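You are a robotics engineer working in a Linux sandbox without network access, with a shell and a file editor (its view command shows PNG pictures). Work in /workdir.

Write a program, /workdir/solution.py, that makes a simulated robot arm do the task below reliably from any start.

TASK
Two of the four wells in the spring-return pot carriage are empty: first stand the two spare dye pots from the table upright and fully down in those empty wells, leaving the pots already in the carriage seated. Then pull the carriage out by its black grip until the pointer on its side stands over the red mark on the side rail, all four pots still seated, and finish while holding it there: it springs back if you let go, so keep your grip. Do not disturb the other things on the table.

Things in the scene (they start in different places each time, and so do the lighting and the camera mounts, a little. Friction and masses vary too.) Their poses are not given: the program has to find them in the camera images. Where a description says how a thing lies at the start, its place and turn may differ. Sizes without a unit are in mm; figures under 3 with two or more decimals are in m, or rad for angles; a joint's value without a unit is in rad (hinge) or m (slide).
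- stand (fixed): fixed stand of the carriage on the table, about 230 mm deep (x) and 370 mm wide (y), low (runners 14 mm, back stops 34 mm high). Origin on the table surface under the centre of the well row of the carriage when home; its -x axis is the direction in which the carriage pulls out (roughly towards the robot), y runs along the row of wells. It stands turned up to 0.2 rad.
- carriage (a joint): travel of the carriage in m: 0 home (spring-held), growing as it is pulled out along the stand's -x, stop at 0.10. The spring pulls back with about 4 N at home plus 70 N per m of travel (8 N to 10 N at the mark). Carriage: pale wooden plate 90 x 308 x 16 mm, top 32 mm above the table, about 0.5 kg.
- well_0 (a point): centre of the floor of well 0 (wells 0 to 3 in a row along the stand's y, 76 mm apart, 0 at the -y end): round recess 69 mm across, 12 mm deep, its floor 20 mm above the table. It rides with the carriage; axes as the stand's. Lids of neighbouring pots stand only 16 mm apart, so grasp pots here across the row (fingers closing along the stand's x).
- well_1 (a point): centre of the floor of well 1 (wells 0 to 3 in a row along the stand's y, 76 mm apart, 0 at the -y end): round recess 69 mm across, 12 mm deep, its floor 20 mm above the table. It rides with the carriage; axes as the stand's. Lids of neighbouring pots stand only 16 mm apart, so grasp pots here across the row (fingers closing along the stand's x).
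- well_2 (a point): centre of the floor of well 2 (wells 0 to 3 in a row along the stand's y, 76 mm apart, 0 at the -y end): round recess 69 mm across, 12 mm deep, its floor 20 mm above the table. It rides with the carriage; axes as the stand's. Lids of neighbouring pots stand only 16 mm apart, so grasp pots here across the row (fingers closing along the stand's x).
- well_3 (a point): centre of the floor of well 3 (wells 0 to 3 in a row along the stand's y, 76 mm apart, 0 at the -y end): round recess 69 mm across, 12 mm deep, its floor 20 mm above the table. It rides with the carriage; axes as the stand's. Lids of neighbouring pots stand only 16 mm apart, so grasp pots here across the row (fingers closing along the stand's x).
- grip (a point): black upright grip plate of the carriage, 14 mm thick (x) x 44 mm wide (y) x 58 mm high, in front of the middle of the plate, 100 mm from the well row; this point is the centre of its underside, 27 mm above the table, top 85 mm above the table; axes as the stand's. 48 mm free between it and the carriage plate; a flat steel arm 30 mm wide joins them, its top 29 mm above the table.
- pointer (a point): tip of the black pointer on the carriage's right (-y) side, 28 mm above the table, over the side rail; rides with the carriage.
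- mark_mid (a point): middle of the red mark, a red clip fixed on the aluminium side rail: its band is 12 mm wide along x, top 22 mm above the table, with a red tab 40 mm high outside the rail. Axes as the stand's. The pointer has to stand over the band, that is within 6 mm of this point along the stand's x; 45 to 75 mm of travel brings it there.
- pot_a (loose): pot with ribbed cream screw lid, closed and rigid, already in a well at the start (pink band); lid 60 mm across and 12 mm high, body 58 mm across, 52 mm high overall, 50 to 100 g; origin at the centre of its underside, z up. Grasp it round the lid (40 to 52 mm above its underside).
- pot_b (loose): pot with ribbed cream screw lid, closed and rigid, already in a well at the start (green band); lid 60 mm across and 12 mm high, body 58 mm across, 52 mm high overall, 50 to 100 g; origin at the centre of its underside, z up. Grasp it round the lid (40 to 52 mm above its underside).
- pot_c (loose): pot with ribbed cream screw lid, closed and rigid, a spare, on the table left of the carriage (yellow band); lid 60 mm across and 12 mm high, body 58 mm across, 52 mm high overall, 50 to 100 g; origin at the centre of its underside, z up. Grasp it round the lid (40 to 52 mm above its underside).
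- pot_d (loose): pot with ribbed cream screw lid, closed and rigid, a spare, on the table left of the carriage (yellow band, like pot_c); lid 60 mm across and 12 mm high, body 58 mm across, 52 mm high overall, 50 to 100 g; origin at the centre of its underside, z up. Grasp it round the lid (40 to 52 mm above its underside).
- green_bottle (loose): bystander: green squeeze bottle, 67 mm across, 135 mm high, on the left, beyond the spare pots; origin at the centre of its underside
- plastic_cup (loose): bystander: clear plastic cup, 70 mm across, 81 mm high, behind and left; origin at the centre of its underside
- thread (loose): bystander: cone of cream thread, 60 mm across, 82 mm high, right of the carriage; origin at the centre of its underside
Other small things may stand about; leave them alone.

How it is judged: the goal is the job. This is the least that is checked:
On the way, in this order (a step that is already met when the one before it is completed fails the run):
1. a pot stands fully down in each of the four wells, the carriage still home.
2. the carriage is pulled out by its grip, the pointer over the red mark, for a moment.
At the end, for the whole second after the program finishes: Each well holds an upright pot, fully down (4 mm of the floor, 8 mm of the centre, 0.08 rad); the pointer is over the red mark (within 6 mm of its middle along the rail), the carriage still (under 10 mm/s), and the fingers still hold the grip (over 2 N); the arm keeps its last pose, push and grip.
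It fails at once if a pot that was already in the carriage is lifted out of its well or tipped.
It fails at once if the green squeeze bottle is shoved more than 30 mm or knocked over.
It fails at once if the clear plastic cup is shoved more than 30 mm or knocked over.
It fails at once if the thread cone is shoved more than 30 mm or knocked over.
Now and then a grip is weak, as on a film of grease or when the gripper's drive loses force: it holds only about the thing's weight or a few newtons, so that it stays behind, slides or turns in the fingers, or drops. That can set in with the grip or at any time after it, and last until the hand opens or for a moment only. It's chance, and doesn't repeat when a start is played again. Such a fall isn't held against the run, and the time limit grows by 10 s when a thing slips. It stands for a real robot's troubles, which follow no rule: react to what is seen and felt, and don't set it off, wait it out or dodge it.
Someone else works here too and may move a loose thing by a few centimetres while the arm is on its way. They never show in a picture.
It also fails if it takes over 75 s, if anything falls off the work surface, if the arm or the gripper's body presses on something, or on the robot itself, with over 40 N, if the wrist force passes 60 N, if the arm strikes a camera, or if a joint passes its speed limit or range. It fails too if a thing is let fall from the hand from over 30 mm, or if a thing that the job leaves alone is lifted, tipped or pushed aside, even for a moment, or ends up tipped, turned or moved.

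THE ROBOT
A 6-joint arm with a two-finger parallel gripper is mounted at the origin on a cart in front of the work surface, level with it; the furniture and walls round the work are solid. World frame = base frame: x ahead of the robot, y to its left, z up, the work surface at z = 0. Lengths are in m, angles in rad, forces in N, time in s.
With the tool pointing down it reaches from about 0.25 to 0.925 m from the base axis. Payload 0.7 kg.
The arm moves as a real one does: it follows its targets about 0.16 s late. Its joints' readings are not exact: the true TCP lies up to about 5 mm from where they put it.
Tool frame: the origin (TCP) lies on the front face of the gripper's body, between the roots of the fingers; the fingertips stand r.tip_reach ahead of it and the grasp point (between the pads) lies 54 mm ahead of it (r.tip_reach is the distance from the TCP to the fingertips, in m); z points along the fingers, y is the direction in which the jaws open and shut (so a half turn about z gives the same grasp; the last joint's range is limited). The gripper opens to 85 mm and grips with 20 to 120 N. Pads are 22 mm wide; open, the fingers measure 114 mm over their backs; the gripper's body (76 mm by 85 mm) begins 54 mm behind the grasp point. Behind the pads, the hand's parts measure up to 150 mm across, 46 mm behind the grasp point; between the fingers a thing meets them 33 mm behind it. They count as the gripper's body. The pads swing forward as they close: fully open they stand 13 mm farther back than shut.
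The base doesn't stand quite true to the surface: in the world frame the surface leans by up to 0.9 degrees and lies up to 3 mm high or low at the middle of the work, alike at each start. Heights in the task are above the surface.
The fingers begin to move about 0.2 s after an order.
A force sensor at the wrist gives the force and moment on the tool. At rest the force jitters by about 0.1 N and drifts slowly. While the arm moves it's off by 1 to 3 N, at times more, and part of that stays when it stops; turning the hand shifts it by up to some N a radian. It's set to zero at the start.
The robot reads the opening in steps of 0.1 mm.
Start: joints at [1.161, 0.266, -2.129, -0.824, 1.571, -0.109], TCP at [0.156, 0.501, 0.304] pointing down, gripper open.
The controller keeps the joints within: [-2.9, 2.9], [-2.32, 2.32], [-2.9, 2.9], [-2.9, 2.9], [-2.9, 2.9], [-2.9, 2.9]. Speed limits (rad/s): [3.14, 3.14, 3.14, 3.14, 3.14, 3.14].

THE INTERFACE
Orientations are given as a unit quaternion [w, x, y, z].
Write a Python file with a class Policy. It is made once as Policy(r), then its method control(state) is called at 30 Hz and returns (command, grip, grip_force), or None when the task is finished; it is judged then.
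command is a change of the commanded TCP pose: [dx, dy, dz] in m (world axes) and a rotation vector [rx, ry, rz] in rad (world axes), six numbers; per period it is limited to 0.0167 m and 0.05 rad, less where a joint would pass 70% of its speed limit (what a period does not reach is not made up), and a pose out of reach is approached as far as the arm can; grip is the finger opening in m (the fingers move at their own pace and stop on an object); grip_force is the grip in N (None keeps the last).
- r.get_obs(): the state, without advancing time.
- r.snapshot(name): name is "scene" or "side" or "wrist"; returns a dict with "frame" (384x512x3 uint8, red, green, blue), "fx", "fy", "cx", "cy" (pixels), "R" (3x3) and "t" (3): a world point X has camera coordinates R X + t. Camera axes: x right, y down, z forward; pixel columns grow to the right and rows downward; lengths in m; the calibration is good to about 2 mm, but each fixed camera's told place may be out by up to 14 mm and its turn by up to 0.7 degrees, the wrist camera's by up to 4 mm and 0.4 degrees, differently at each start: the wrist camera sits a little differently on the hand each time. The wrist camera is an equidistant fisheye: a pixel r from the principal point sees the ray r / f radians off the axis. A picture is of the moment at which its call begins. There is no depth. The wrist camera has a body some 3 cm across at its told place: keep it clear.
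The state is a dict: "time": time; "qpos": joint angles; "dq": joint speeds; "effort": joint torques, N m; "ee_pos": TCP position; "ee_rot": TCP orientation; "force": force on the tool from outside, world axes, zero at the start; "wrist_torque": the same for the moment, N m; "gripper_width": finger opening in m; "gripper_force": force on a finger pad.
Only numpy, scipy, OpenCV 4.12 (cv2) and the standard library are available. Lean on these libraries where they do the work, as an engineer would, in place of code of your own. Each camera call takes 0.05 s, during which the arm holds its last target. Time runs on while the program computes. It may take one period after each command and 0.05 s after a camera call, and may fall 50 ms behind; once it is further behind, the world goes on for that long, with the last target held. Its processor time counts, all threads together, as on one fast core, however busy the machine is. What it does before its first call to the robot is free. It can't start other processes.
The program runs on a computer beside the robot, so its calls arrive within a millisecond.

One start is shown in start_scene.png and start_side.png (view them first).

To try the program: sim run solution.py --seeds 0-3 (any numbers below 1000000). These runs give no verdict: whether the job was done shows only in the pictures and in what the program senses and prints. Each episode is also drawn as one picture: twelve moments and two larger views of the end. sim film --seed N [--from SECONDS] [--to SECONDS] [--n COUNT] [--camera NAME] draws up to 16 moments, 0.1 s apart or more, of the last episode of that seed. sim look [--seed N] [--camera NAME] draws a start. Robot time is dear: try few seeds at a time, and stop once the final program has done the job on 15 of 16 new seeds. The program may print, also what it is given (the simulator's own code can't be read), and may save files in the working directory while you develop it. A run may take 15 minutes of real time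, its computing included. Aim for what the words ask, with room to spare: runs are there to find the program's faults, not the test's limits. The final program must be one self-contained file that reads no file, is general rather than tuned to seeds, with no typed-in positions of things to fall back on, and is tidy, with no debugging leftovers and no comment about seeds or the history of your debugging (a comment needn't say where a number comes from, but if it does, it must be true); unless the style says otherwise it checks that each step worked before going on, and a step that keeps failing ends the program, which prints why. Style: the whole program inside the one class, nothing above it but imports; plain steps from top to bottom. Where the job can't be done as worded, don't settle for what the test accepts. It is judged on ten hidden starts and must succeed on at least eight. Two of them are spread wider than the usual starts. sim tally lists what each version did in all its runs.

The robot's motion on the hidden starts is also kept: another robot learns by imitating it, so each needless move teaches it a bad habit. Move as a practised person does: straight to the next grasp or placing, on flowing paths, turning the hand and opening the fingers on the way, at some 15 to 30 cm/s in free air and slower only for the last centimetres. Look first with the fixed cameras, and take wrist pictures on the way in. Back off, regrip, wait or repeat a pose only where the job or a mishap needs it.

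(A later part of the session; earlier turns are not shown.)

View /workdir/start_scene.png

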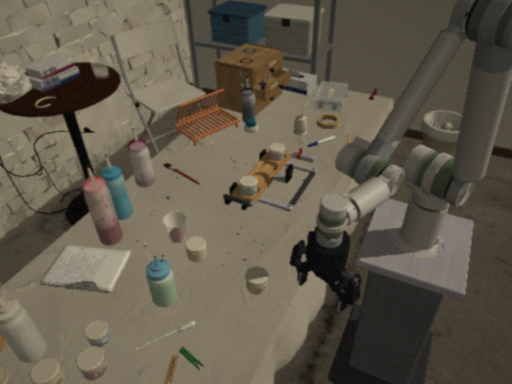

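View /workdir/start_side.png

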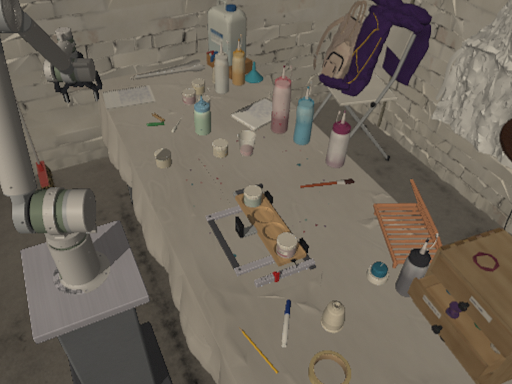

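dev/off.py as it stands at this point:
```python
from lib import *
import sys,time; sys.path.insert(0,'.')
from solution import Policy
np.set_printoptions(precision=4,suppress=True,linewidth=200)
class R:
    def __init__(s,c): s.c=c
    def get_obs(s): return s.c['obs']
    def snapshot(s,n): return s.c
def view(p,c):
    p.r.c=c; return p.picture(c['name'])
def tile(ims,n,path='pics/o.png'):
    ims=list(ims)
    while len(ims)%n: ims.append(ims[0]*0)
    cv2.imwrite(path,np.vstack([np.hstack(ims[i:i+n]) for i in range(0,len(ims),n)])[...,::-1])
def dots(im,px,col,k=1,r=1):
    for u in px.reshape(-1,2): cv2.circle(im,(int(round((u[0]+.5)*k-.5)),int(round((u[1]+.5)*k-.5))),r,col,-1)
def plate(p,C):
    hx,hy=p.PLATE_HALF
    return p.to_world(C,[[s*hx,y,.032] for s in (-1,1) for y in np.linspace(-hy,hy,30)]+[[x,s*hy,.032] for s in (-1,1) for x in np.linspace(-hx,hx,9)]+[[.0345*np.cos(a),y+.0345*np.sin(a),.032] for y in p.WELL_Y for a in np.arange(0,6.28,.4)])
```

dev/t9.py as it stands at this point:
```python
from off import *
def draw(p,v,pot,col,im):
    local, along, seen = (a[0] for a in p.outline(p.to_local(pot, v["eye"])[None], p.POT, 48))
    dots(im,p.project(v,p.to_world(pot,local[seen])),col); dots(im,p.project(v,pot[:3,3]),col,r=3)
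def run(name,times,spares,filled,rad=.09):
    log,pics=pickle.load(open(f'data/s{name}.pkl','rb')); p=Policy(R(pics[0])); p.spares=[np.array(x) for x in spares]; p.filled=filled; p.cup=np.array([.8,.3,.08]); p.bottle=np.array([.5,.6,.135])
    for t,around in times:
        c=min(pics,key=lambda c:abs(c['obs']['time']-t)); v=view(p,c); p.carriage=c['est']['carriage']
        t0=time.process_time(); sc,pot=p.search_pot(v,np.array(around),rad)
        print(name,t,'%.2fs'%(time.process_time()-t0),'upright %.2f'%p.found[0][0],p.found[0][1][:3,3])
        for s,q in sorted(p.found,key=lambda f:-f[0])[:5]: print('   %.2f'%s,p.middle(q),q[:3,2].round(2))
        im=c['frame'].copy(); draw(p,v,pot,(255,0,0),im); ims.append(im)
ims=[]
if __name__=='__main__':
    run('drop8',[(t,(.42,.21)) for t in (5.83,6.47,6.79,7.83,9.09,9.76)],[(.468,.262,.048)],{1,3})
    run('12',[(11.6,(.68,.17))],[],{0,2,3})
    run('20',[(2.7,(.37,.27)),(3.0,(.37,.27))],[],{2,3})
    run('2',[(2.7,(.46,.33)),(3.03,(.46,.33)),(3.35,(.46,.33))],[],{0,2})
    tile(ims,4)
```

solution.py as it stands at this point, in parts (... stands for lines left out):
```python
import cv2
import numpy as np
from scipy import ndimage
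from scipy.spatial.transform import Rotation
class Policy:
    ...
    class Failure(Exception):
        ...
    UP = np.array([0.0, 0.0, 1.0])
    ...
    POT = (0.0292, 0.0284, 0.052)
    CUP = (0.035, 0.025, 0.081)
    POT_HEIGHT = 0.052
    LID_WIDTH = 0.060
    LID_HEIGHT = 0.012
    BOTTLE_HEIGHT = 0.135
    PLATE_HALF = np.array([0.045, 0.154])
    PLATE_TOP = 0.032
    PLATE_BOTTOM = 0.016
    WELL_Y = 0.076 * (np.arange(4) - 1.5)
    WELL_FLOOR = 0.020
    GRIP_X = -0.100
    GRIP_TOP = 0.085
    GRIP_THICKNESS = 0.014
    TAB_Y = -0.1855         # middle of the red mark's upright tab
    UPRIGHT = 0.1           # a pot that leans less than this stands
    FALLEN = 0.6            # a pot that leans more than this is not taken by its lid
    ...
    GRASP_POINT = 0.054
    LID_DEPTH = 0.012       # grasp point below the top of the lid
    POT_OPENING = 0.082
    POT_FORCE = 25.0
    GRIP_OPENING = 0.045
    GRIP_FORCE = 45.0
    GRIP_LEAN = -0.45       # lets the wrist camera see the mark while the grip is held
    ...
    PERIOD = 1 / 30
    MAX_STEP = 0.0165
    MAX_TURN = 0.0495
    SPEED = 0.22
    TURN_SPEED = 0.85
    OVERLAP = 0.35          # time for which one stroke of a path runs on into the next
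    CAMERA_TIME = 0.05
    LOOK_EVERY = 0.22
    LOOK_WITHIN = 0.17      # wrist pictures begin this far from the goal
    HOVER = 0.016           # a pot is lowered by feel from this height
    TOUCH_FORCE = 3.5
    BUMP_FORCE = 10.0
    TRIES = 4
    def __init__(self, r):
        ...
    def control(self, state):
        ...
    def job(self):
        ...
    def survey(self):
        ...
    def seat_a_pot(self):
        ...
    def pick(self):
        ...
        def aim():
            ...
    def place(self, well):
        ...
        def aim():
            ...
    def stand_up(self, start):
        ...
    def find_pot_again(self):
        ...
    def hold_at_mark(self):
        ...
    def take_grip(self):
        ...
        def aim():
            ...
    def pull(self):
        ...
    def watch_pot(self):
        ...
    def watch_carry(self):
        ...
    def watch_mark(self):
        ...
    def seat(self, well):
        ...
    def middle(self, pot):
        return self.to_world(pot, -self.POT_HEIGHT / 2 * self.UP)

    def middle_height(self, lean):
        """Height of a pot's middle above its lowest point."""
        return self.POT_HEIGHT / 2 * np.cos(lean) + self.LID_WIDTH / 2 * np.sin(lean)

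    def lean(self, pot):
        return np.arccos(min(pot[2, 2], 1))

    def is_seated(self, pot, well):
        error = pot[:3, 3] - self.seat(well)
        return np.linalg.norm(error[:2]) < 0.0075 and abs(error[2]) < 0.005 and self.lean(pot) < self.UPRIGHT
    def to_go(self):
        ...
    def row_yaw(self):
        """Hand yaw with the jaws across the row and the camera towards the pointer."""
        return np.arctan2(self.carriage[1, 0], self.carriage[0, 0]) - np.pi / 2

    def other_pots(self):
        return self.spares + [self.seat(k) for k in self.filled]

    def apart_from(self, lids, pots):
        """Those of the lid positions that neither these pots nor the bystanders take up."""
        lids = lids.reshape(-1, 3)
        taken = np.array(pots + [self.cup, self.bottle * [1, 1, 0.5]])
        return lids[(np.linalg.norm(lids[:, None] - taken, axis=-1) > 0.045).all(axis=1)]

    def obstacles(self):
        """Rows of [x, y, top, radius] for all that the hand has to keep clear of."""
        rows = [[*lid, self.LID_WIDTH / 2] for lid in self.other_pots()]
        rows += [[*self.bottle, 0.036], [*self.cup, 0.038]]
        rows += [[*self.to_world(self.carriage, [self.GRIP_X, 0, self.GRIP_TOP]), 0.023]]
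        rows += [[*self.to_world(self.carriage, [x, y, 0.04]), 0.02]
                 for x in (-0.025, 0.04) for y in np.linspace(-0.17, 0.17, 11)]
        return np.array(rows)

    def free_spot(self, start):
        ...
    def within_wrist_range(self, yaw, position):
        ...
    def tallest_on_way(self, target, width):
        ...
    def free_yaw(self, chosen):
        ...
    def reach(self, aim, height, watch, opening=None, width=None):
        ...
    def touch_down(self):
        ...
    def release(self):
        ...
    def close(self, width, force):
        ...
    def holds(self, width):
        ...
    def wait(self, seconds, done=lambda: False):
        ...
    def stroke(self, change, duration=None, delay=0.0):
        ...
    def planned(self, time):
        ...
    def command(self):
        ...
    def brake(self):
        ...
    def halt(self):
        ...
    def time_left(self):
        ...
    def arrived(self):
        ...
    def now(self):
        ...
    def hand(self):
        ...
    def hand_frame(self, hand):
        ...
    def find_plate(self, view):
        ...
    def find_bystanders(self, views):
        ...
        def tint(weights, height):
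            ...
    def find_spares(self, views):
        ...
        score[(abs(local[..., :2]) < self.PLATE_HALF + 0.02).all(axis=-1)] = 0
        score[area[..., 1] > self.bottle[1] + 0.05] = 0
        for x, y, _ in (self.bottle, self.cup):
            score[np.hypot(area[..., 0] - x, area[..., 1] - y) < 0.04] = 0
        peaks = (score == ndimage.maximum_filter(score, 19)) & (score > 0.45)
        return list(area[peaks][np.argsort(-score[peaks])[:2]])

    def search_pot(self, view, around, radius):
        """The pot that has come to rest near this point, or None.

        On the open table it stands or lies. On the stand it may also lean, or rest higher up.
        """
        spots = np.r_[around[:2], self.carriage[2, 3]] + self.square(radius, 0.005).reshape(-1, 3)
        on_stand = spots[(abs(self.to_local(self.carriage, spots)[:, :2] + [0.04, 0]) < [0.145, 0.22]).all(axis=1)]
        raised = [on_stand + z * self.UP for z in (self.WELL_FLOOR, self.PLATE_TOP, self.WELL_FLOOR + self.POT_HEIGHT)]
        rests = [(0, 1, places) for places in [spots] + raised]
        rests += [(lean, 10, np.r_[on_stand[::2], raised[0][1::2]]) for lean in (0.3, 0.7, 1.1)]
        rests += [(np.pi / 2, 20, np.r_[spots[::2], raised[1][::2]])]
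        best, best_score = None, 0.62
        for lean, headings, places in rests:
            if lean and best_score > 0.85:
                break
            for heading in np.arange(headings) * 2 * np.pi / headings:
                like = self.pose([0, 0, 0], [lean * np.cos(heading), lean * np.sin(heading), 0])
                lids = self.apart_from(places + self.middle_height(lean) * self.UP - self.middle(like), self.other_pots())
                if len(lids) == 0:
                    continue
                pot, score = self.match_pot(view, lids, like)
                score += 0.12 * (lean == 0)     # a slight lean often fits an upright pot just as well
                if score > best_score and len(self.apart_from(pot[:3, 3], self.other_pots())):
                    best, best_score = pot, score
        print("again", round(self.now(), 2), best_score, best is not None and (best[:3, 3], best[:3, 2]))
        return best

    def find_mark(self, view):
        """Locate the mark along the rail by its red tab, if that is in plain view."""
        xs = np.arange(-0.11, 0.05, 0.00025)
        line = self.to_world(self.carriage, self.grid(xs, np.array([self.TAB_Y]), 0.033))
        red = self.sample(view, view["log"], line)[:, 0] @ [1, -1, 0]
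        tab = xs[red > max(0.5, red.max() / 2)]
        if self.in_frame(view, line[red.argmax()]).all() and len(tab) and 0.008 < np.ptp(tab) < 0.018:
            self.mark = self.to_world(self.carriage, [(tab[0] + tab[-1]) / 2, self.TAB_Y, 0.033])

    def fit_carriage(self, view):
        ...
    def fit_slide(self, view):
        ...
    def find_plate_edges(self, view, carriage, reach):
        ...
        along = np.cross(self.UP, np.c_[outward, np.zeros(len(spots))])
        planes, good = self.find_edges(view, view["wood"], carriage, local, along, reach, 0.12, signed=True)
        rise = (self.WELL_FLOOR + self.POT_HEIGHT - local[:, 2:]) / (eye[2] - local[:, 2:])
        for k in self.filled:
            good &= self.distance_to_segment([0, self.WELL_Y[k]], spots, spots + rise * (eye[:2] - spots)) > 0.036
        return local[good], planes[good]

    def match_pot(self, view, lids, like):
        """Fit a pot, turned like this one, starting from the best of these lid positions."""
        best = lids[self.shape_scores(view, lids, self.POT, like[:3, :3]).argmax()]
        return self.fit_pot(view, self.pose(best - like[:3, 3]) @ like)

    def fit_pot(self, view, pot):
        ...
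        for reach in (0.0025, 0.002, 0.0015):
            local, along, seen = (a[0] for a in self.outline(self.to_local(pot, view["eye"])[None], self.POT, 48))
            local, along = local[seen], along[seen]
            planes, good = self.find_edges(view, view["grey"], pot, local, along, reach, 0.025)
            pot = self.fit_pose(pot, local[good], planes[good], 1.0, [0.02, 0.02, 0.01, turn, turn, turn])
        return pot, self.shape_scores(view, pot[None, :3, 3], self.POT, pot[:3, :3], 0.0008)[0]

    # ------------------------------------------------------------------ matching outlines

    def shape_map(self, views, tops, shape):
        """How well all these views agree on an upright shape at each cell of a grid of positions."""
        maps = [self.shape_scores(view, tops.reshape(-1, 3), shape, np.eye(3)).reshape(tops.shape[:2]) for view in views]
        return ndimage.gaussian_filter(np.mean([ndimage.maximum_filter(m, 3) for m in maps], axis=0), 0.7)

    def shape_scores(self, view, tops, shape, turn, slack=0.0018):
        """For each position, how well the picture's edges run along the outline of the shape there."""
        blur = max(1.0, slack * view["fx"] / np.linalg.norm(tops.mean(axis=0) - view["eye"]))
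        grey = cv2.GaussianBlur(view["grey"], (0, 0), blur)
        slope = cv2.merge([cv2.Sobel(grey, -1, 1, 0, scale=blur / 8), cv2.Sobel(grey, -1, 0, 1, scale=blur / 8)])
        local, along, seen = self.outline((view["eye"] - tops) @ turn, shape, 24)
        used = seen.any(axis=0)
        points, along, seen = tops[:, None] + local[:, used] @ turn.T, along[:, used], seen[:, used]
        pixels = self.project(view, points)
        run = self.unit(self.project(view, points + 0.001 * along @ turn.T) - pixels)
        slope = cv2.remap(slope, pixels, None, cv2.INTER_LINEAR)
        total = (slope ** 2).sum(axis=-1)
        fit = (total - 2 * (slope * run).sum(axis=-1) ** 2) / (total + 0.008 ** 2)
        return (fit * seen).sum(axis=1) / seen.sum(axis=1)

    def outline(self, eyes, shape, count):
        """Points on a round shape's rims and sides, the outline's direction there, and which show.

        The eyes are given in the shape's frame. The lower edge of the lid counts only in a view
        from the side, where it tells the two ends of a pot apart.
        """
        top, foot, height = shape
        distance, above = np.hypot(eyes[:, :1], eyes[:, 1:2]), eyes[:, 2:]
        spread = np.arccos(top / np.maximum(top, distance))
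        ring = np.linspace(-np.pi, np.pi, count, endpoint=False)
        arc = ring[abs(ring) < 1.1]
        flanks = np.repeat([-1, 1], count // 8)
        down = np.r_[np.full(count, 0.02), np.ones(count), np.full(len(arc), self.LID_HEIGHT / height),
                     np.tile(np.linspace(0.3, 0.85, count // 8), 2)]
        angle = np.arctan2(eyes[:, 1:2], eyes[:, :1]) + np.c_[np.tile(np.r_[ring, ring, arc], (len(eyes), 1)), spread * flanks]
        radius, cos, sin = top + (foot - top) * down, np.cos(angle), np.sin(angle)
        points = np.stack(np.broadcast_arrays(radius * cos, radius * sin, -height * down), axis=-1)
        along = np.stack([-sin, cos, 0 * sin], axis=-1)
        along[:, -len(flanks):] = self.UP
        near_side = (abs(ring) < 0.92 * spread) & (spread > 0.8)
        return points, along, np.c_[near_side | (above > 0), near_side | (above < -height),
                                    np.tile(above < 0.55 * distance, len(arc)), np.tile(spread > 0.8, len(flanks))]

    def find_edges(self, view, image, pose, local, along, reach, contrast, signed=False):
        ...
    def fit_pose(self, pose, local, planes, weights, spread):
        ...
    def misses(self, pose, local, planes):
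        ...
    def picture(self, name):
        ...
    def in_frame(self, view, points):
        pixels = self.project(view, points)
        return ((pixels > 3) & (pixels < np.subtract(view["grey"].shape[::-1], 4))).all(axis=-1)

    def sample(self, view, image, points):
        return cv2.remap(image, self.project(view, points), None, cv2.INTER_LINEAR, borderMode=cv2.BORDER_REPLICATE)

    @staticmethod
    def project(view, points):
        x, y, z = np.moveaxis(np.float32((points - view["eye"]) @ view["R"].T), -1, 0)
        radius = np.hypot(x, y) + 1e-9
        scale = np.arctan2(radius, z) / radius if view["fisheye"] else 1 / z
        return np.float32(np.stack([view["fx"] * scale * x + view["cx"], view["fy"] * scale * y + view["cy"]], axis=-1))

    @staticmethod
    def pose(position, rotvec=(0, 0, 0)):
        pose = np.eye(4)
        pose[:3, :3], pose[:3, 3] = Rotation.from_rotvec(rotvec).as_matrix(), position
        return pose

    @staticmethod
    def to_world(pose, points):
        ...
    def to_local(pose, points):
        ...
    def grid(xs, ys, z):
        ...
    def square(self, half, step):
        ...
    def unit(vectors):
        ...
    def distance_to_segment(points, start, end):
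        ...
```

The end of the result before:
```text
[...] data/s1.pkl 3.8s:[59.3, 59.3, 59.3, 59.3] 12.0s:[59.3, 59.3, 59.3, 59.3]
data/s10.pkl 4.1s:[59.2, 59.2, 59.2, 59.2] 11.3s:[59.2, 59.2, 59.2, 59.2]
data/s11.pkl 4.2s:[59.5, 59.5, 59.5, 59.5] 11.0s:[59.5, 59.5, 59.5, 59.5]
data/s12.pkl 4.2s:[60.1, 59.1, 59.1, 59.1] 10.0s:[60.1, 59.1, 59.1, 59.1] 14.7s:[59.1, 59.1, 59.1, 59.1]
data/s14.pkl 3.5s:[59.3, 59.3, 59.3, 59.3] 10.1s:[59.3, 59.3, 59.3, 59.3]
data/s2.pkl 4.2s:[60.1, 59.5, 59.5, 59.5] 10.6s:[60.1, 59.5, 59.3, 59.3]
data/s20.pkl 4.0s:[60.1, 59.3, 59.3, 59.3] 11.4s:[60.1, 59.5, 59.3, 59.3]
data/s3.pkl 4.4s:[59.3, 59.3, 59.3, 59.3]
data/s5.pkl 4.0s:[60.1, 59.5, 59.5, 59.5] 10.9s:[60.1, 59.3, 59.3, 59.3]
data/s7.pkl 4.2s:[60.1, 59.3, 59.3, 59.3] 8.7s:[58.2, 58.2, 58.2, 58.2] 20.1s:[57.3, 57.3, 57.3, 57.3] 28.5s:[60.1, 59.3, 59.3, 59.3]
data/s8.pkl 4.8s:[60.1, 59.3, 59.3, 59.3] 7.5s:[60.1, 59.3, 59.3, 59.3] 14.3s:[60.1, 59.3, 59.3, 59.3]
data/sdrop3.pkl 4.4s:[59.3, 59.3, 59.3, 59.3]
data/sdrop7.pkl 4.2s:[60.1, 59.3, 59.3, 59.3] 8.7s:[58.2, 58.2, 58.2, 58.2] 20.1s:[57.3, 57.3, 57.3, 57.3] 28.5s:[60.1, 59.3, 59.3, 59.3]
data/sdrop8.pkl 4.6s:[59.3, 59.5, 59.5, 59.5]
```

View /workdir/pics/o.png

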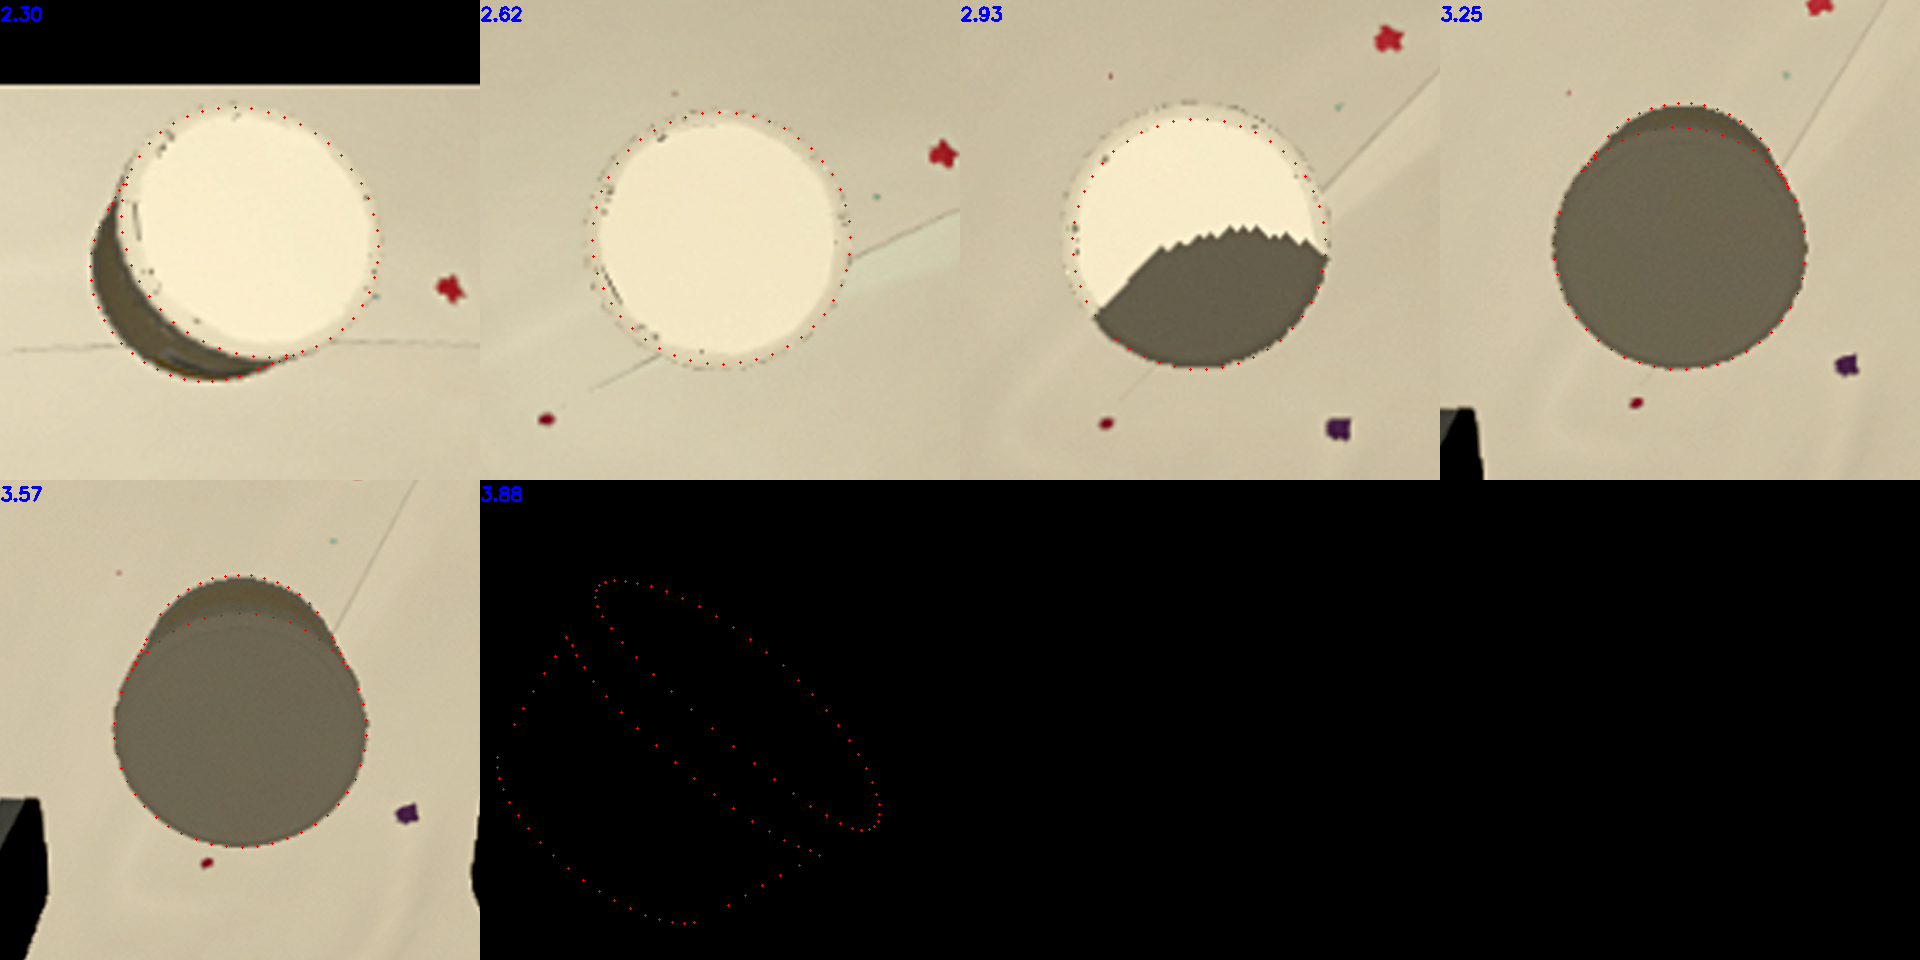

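```bash
cd /workdir; python3 - <<'E'
s=open('solution.py').read()
def rep(a,b,n=1):
    global s
    assert s.count(a)==n,(s.count(a),a)
    s=s.replace(a,b)
def block(a,b,new):
    global s
    i=s.index(a); j=s.index(b,i); s=s[:i]+new+s[j:]
block('    def search_pot','    def find_mark','''    def search_pot(self, views, around, radius):
        """The pot near this point, however it has come to rest, and the score of its fit.

        Random poses are scored in all the views, and the best are varied ever more finely.
        """
        random = np.random.default_rng(0)
        middles = np.r_[around[:2], 0] + random.uniform([-radius, -radius, 0.02], [radius, radius, 0.075], (30000, 3))
        axes = self.unit(random.normal(size=middles.shape))
        axes[::4] = self.UP
        for slack, keep in ((0.004, 1000), (0.003, 500), (0.002, 200), (0.0015, 50), (0.001, 1)):
            free = self.apart_from(middles + self.POT_HEIGHT / 2 * self.UP, self.other_pots())
            middles, axes = middles[free], axes[free]
            lids, turns = middles + self.POT_HEIGHT / 2 * axes, self.turns_to(axes)
            parts = np.array_split(np.arange(len(lids)), 8)
            scores = np.concatenate([sum(self.shape_scores(view, lids[p], self.POT, turns[p], slack) for view in views) for p in parts])
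            best = np.argsort(-scores)[:keep].repeat(8000 // keep if keep > 50 else 40)
            middles = middles[best] + random.normal(0, 0.8 * slack, (len(best), 3))
            axes = self.unit(axes[best] + random.normal(0, 35 * slack, (len(best), 3)))
        pot = self.pose(lids[best[0]], Rotation.from_matrix(turns[best[0]]).as_rotvec())
        fits = [self.fit_pot(views, guess, free=True) for guess in (pot, self.end_for_end(pot))]
        pot, score = max(fits, key=lambda fit: fit[1] + 0.1 * fit[0][2, 2])
        print("search", round(self.now(), 2), [round(f[1], 2) for f in fits], self.middle(pot), pot[:3, 2])
        return pot, score

''')
block('    def apart_from','    def obstacles','''    def apart_from(self, lids, pots):
        """Which of the lid positions neither these pots nor the bystanders take up."""
        taken = np.array(pots + [self.cup, self.bottle * [1, 1, 0.5]])
        return (np.linalg.norm(lids[:, None] - taken, axis=-1) > 0.045).all(axis=1)

''')
block('    def match_pot','    # ------------------------------------------------------------------ matching','''    def match_pot(self, view, lids, like, others):
        """Fit a pot turned like this one, from the best of the lid positions that the others leave free."""
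        lids = lids.reshape(-1, 3)
        lids = lids[self.apart_from(lids, others)]
        if len(lids) == 0:
            return like, 0.0
        best = lids[self.shape_scores(view, lids, self.POT, like[:3, :3]).argmax()]
        return self.fit_pot([view], self.pose(best - like[:3, 3]) @ like)

    def fit_pot(self, views, pot, free=False):
        """Refine a pot's place, and if free its turn, on its outline; also gives the score, 1 at best."""
        for reach in (0.0025, 0.002, 0.0015):
            edges = []
            for view in views:
                local, along, seen = (a[0] for a in self.outline(self.to_local(pot, view["eye"])[None], self.POT, 48))
                planes, good = self.find_edges(view, view["grey"], pot, local, along, reach, 0.025)
                edges.append((local[seen & good], planes[seen & good]))
            local, planes = map(np.concatenate, zip(*edges))
            depth_shows = np.ptp(local[:, 2]) > 0.01 if len(local) else False     # not from the lid alone
            spread = [0.02, 0.02, 0.01 if depth_shows else 0.0003] + 3 * [0.15 if free else 0.0002]
            pot = self.fit_pose(pot, local, planes, 1.0, spread)
        return pot, np.mean([self.shape_scores(view, pot[None, :3, 3], self.POT, pot[:3, :3], 0.0008) for view in views])

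''')
block('        local, along, seen = self.outline((view["eye"] - tops)','        slope = cv2.remap','''        local, along, seen = self.outline(((view["eye"] - tops)[:, None] @ turn)[:, 0], shape, 24)
        used, back = seen.any(axis=0), np.swapaxes(turn, -1, -2)
        points, along, seen = tops[:, None] + local[:, used] @ back, along[:, used] @ back, seen[:, used]
        pixels = self.project(view, points)
        run = self.unit(self.project(view, points + 0.001 * along) - pixels)
''')
rep('''    def lean(self, pot):''','''    def end_for_end(self, pot):
        return pot @ self.pose(-self.POT_HEIGHT * self.UP, [np.pi, 0, 0])

    def lean(self, pot):''')
rep("np.arccos(min(pot[2, 2], 1))","np.arccos(np.clip(pot[2, 2], -1, 1))")
rep("* np.cos(lean) + self.LID","* abs(np.cos(lean)) + self.LID")
rep('''    @staticmethod
    def to_world''','''    def turns_to(self, axes):
        """Rotation matrices that take z to each of these axes."""
        across = self.unit(np.cross(axes, [0.8, 0.6, 0]))
        return np.stack([across, np.cross(axes, across), axes], axis=-1)

    @staticmethod
    def to_world''')
rep("arc = ring[abs(ring) < 1.1]","arc = ring[abs(ring) < 1.35]")
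rep("np.tile(above < 0.55 * distance, len(arc))","np.tile(abs(above + height / 2) < 0.7 * distance, len(arc))")
open('solution.py','w').write(s)
E
cat > dev/t9.py <<'E'
from off import *
def draw(p,v,pot,col,im):
    local, along, seen = (a[0] for a in p.outline(p.to_local(pot, v["eye"])[None], p.POT, 48))
    dots(im,p.project(v,p.to_world(pot,local[seen])),col); dots(im,p.project(v,pot[:3,3]),col,r=3)
def run(name,pairs,around,spares,filled,rad=.1):
    log,pics=pickle.load(open(f'data/s{name}.pkl','rb')); p=Policy(R(pics[0])); p.spares=[np.array(x) for x in spares]; p.filled=filled; p.cup=np.array([.75,.225,.08]); p.bottle=np.array([.5,.6,.135])
    for ts in pairs:
        cs=[min(pics,key=lambda c:abs(c['obs']['time']-t)) for t in ts]; vs=[view(p,c) for c in cs]; p.carriage=cs[-1]['est']['carriage']
        t0=time.process_time(); print(name,ts,'%.3f'%np.linalg.norm(vs[0]['eye']-vs[1]['eye']),end=' '); pot,sc=p.search_pot(vs,np.array(around),rad); print('   %.2fs'%(time.process_time()-t0))
        for c,v in zip(cs,vs): im=c['frame'].copy(); draw(p,v,pot,(255,0,0),im); ims.append(im)
ims=[]
if __name__=='__main__':
    run('drop8',[(6.47,7.83),(7.83,9.76)],(.42,.21),[(.468,.262,.048)],{1,3})
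    run('drop7',[(6.83,7.94),(16.21,18.86)][:1],(.52,.08),[],{0,2})
    run('drop7',[(16.21,18.86)],(.4,.35),[],{0,2})
    run('drop3',[(6.73,9.79),(6.73,8.28),(9.79,13.93),(6.73,13.93)],(.52,.05),[],{1,3})
    run('12',[(11.6,13.6)],(.68,.17),[],{0,2,3})
    run('2',[(2.4,3.35)],(.46,.33),[],{0,2})
    tile(ims,4)
E
python3 dev/t9.py
```

View /workdir/pics/o.png

```text
drop8 (6.47, 7.83) 0.077 search 7.83 [np.float64(0.71), np.float64(0.61)] [0.3852 0.2557 0.0233] [-0.1319  0.991   0.0236]
   1.48s
drop8 (7.83, 9.76) 0.047 search 9.76 [np.float64(0.66), np.float64(0.57)] [0.3844 0.254  0.0252] [-0.116   0.9931  0.019 ]
   1.42s
drop7 (6.83, 7.94) 0.089 search 7.94 [np.float64(0.69), np.float64(0.73)] [0.6087 0.0426 0.0262] [-0.4795  0.0059  0.8775]
   1.39s
drop7 (16.21, 18.86) 0.130 search 18.86 [np.float64(0.6), np.float64(0.65)] [0.3796 0.3759 0.0174] [0.0445 0.0519 0.9977]
   1.39s
drop3 (6.73, 9.79) 0.106 search 9.79 [np.float64(0.53), np.float64(0.33)] [ 0.5987 -0.0553  0.0038] [-0.9913 -0.0301 -0.128 ]
   1.31s
drop3 (6.73, 8.28) 0.073 search 8.28 [np.float64(0.64), np.float64(0.48)] [0.5328 0.0084 0.0534] [-0.6631 -0.7091 -0.2397]
   1.14s
drop3 (9.79, 13.93) 0.215 search 13.93 [np.float64(0.43), np.float64(0.35)] [0.5306 0.0054 0.0501] [-0.176  -0.1622  0.9709]
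   1.16s
drop3 (6.73, 13.93) 0.156 search 13.93 [np.float64(0.45), np.float64(0.35)] [0.5296 0.0063 0.0279] [0.3185 0.2946 0.901 ]
   1.18s
12 (11.6, 13.6) 0.115 search 13.62 [np.float64(0.75), np.float64(0.74)] [0.6854 0.1747 0.0238] [ 0.0732 -0.254   0.9644]
   1.28s
2 (2.4, 3.35) 0.148 search 3.35 [np.float64(0.68), np.float64(0.7)] [0.4669 0.3357 0.0198] [-0.049  -0.092   0.9946]
   1.39s
```

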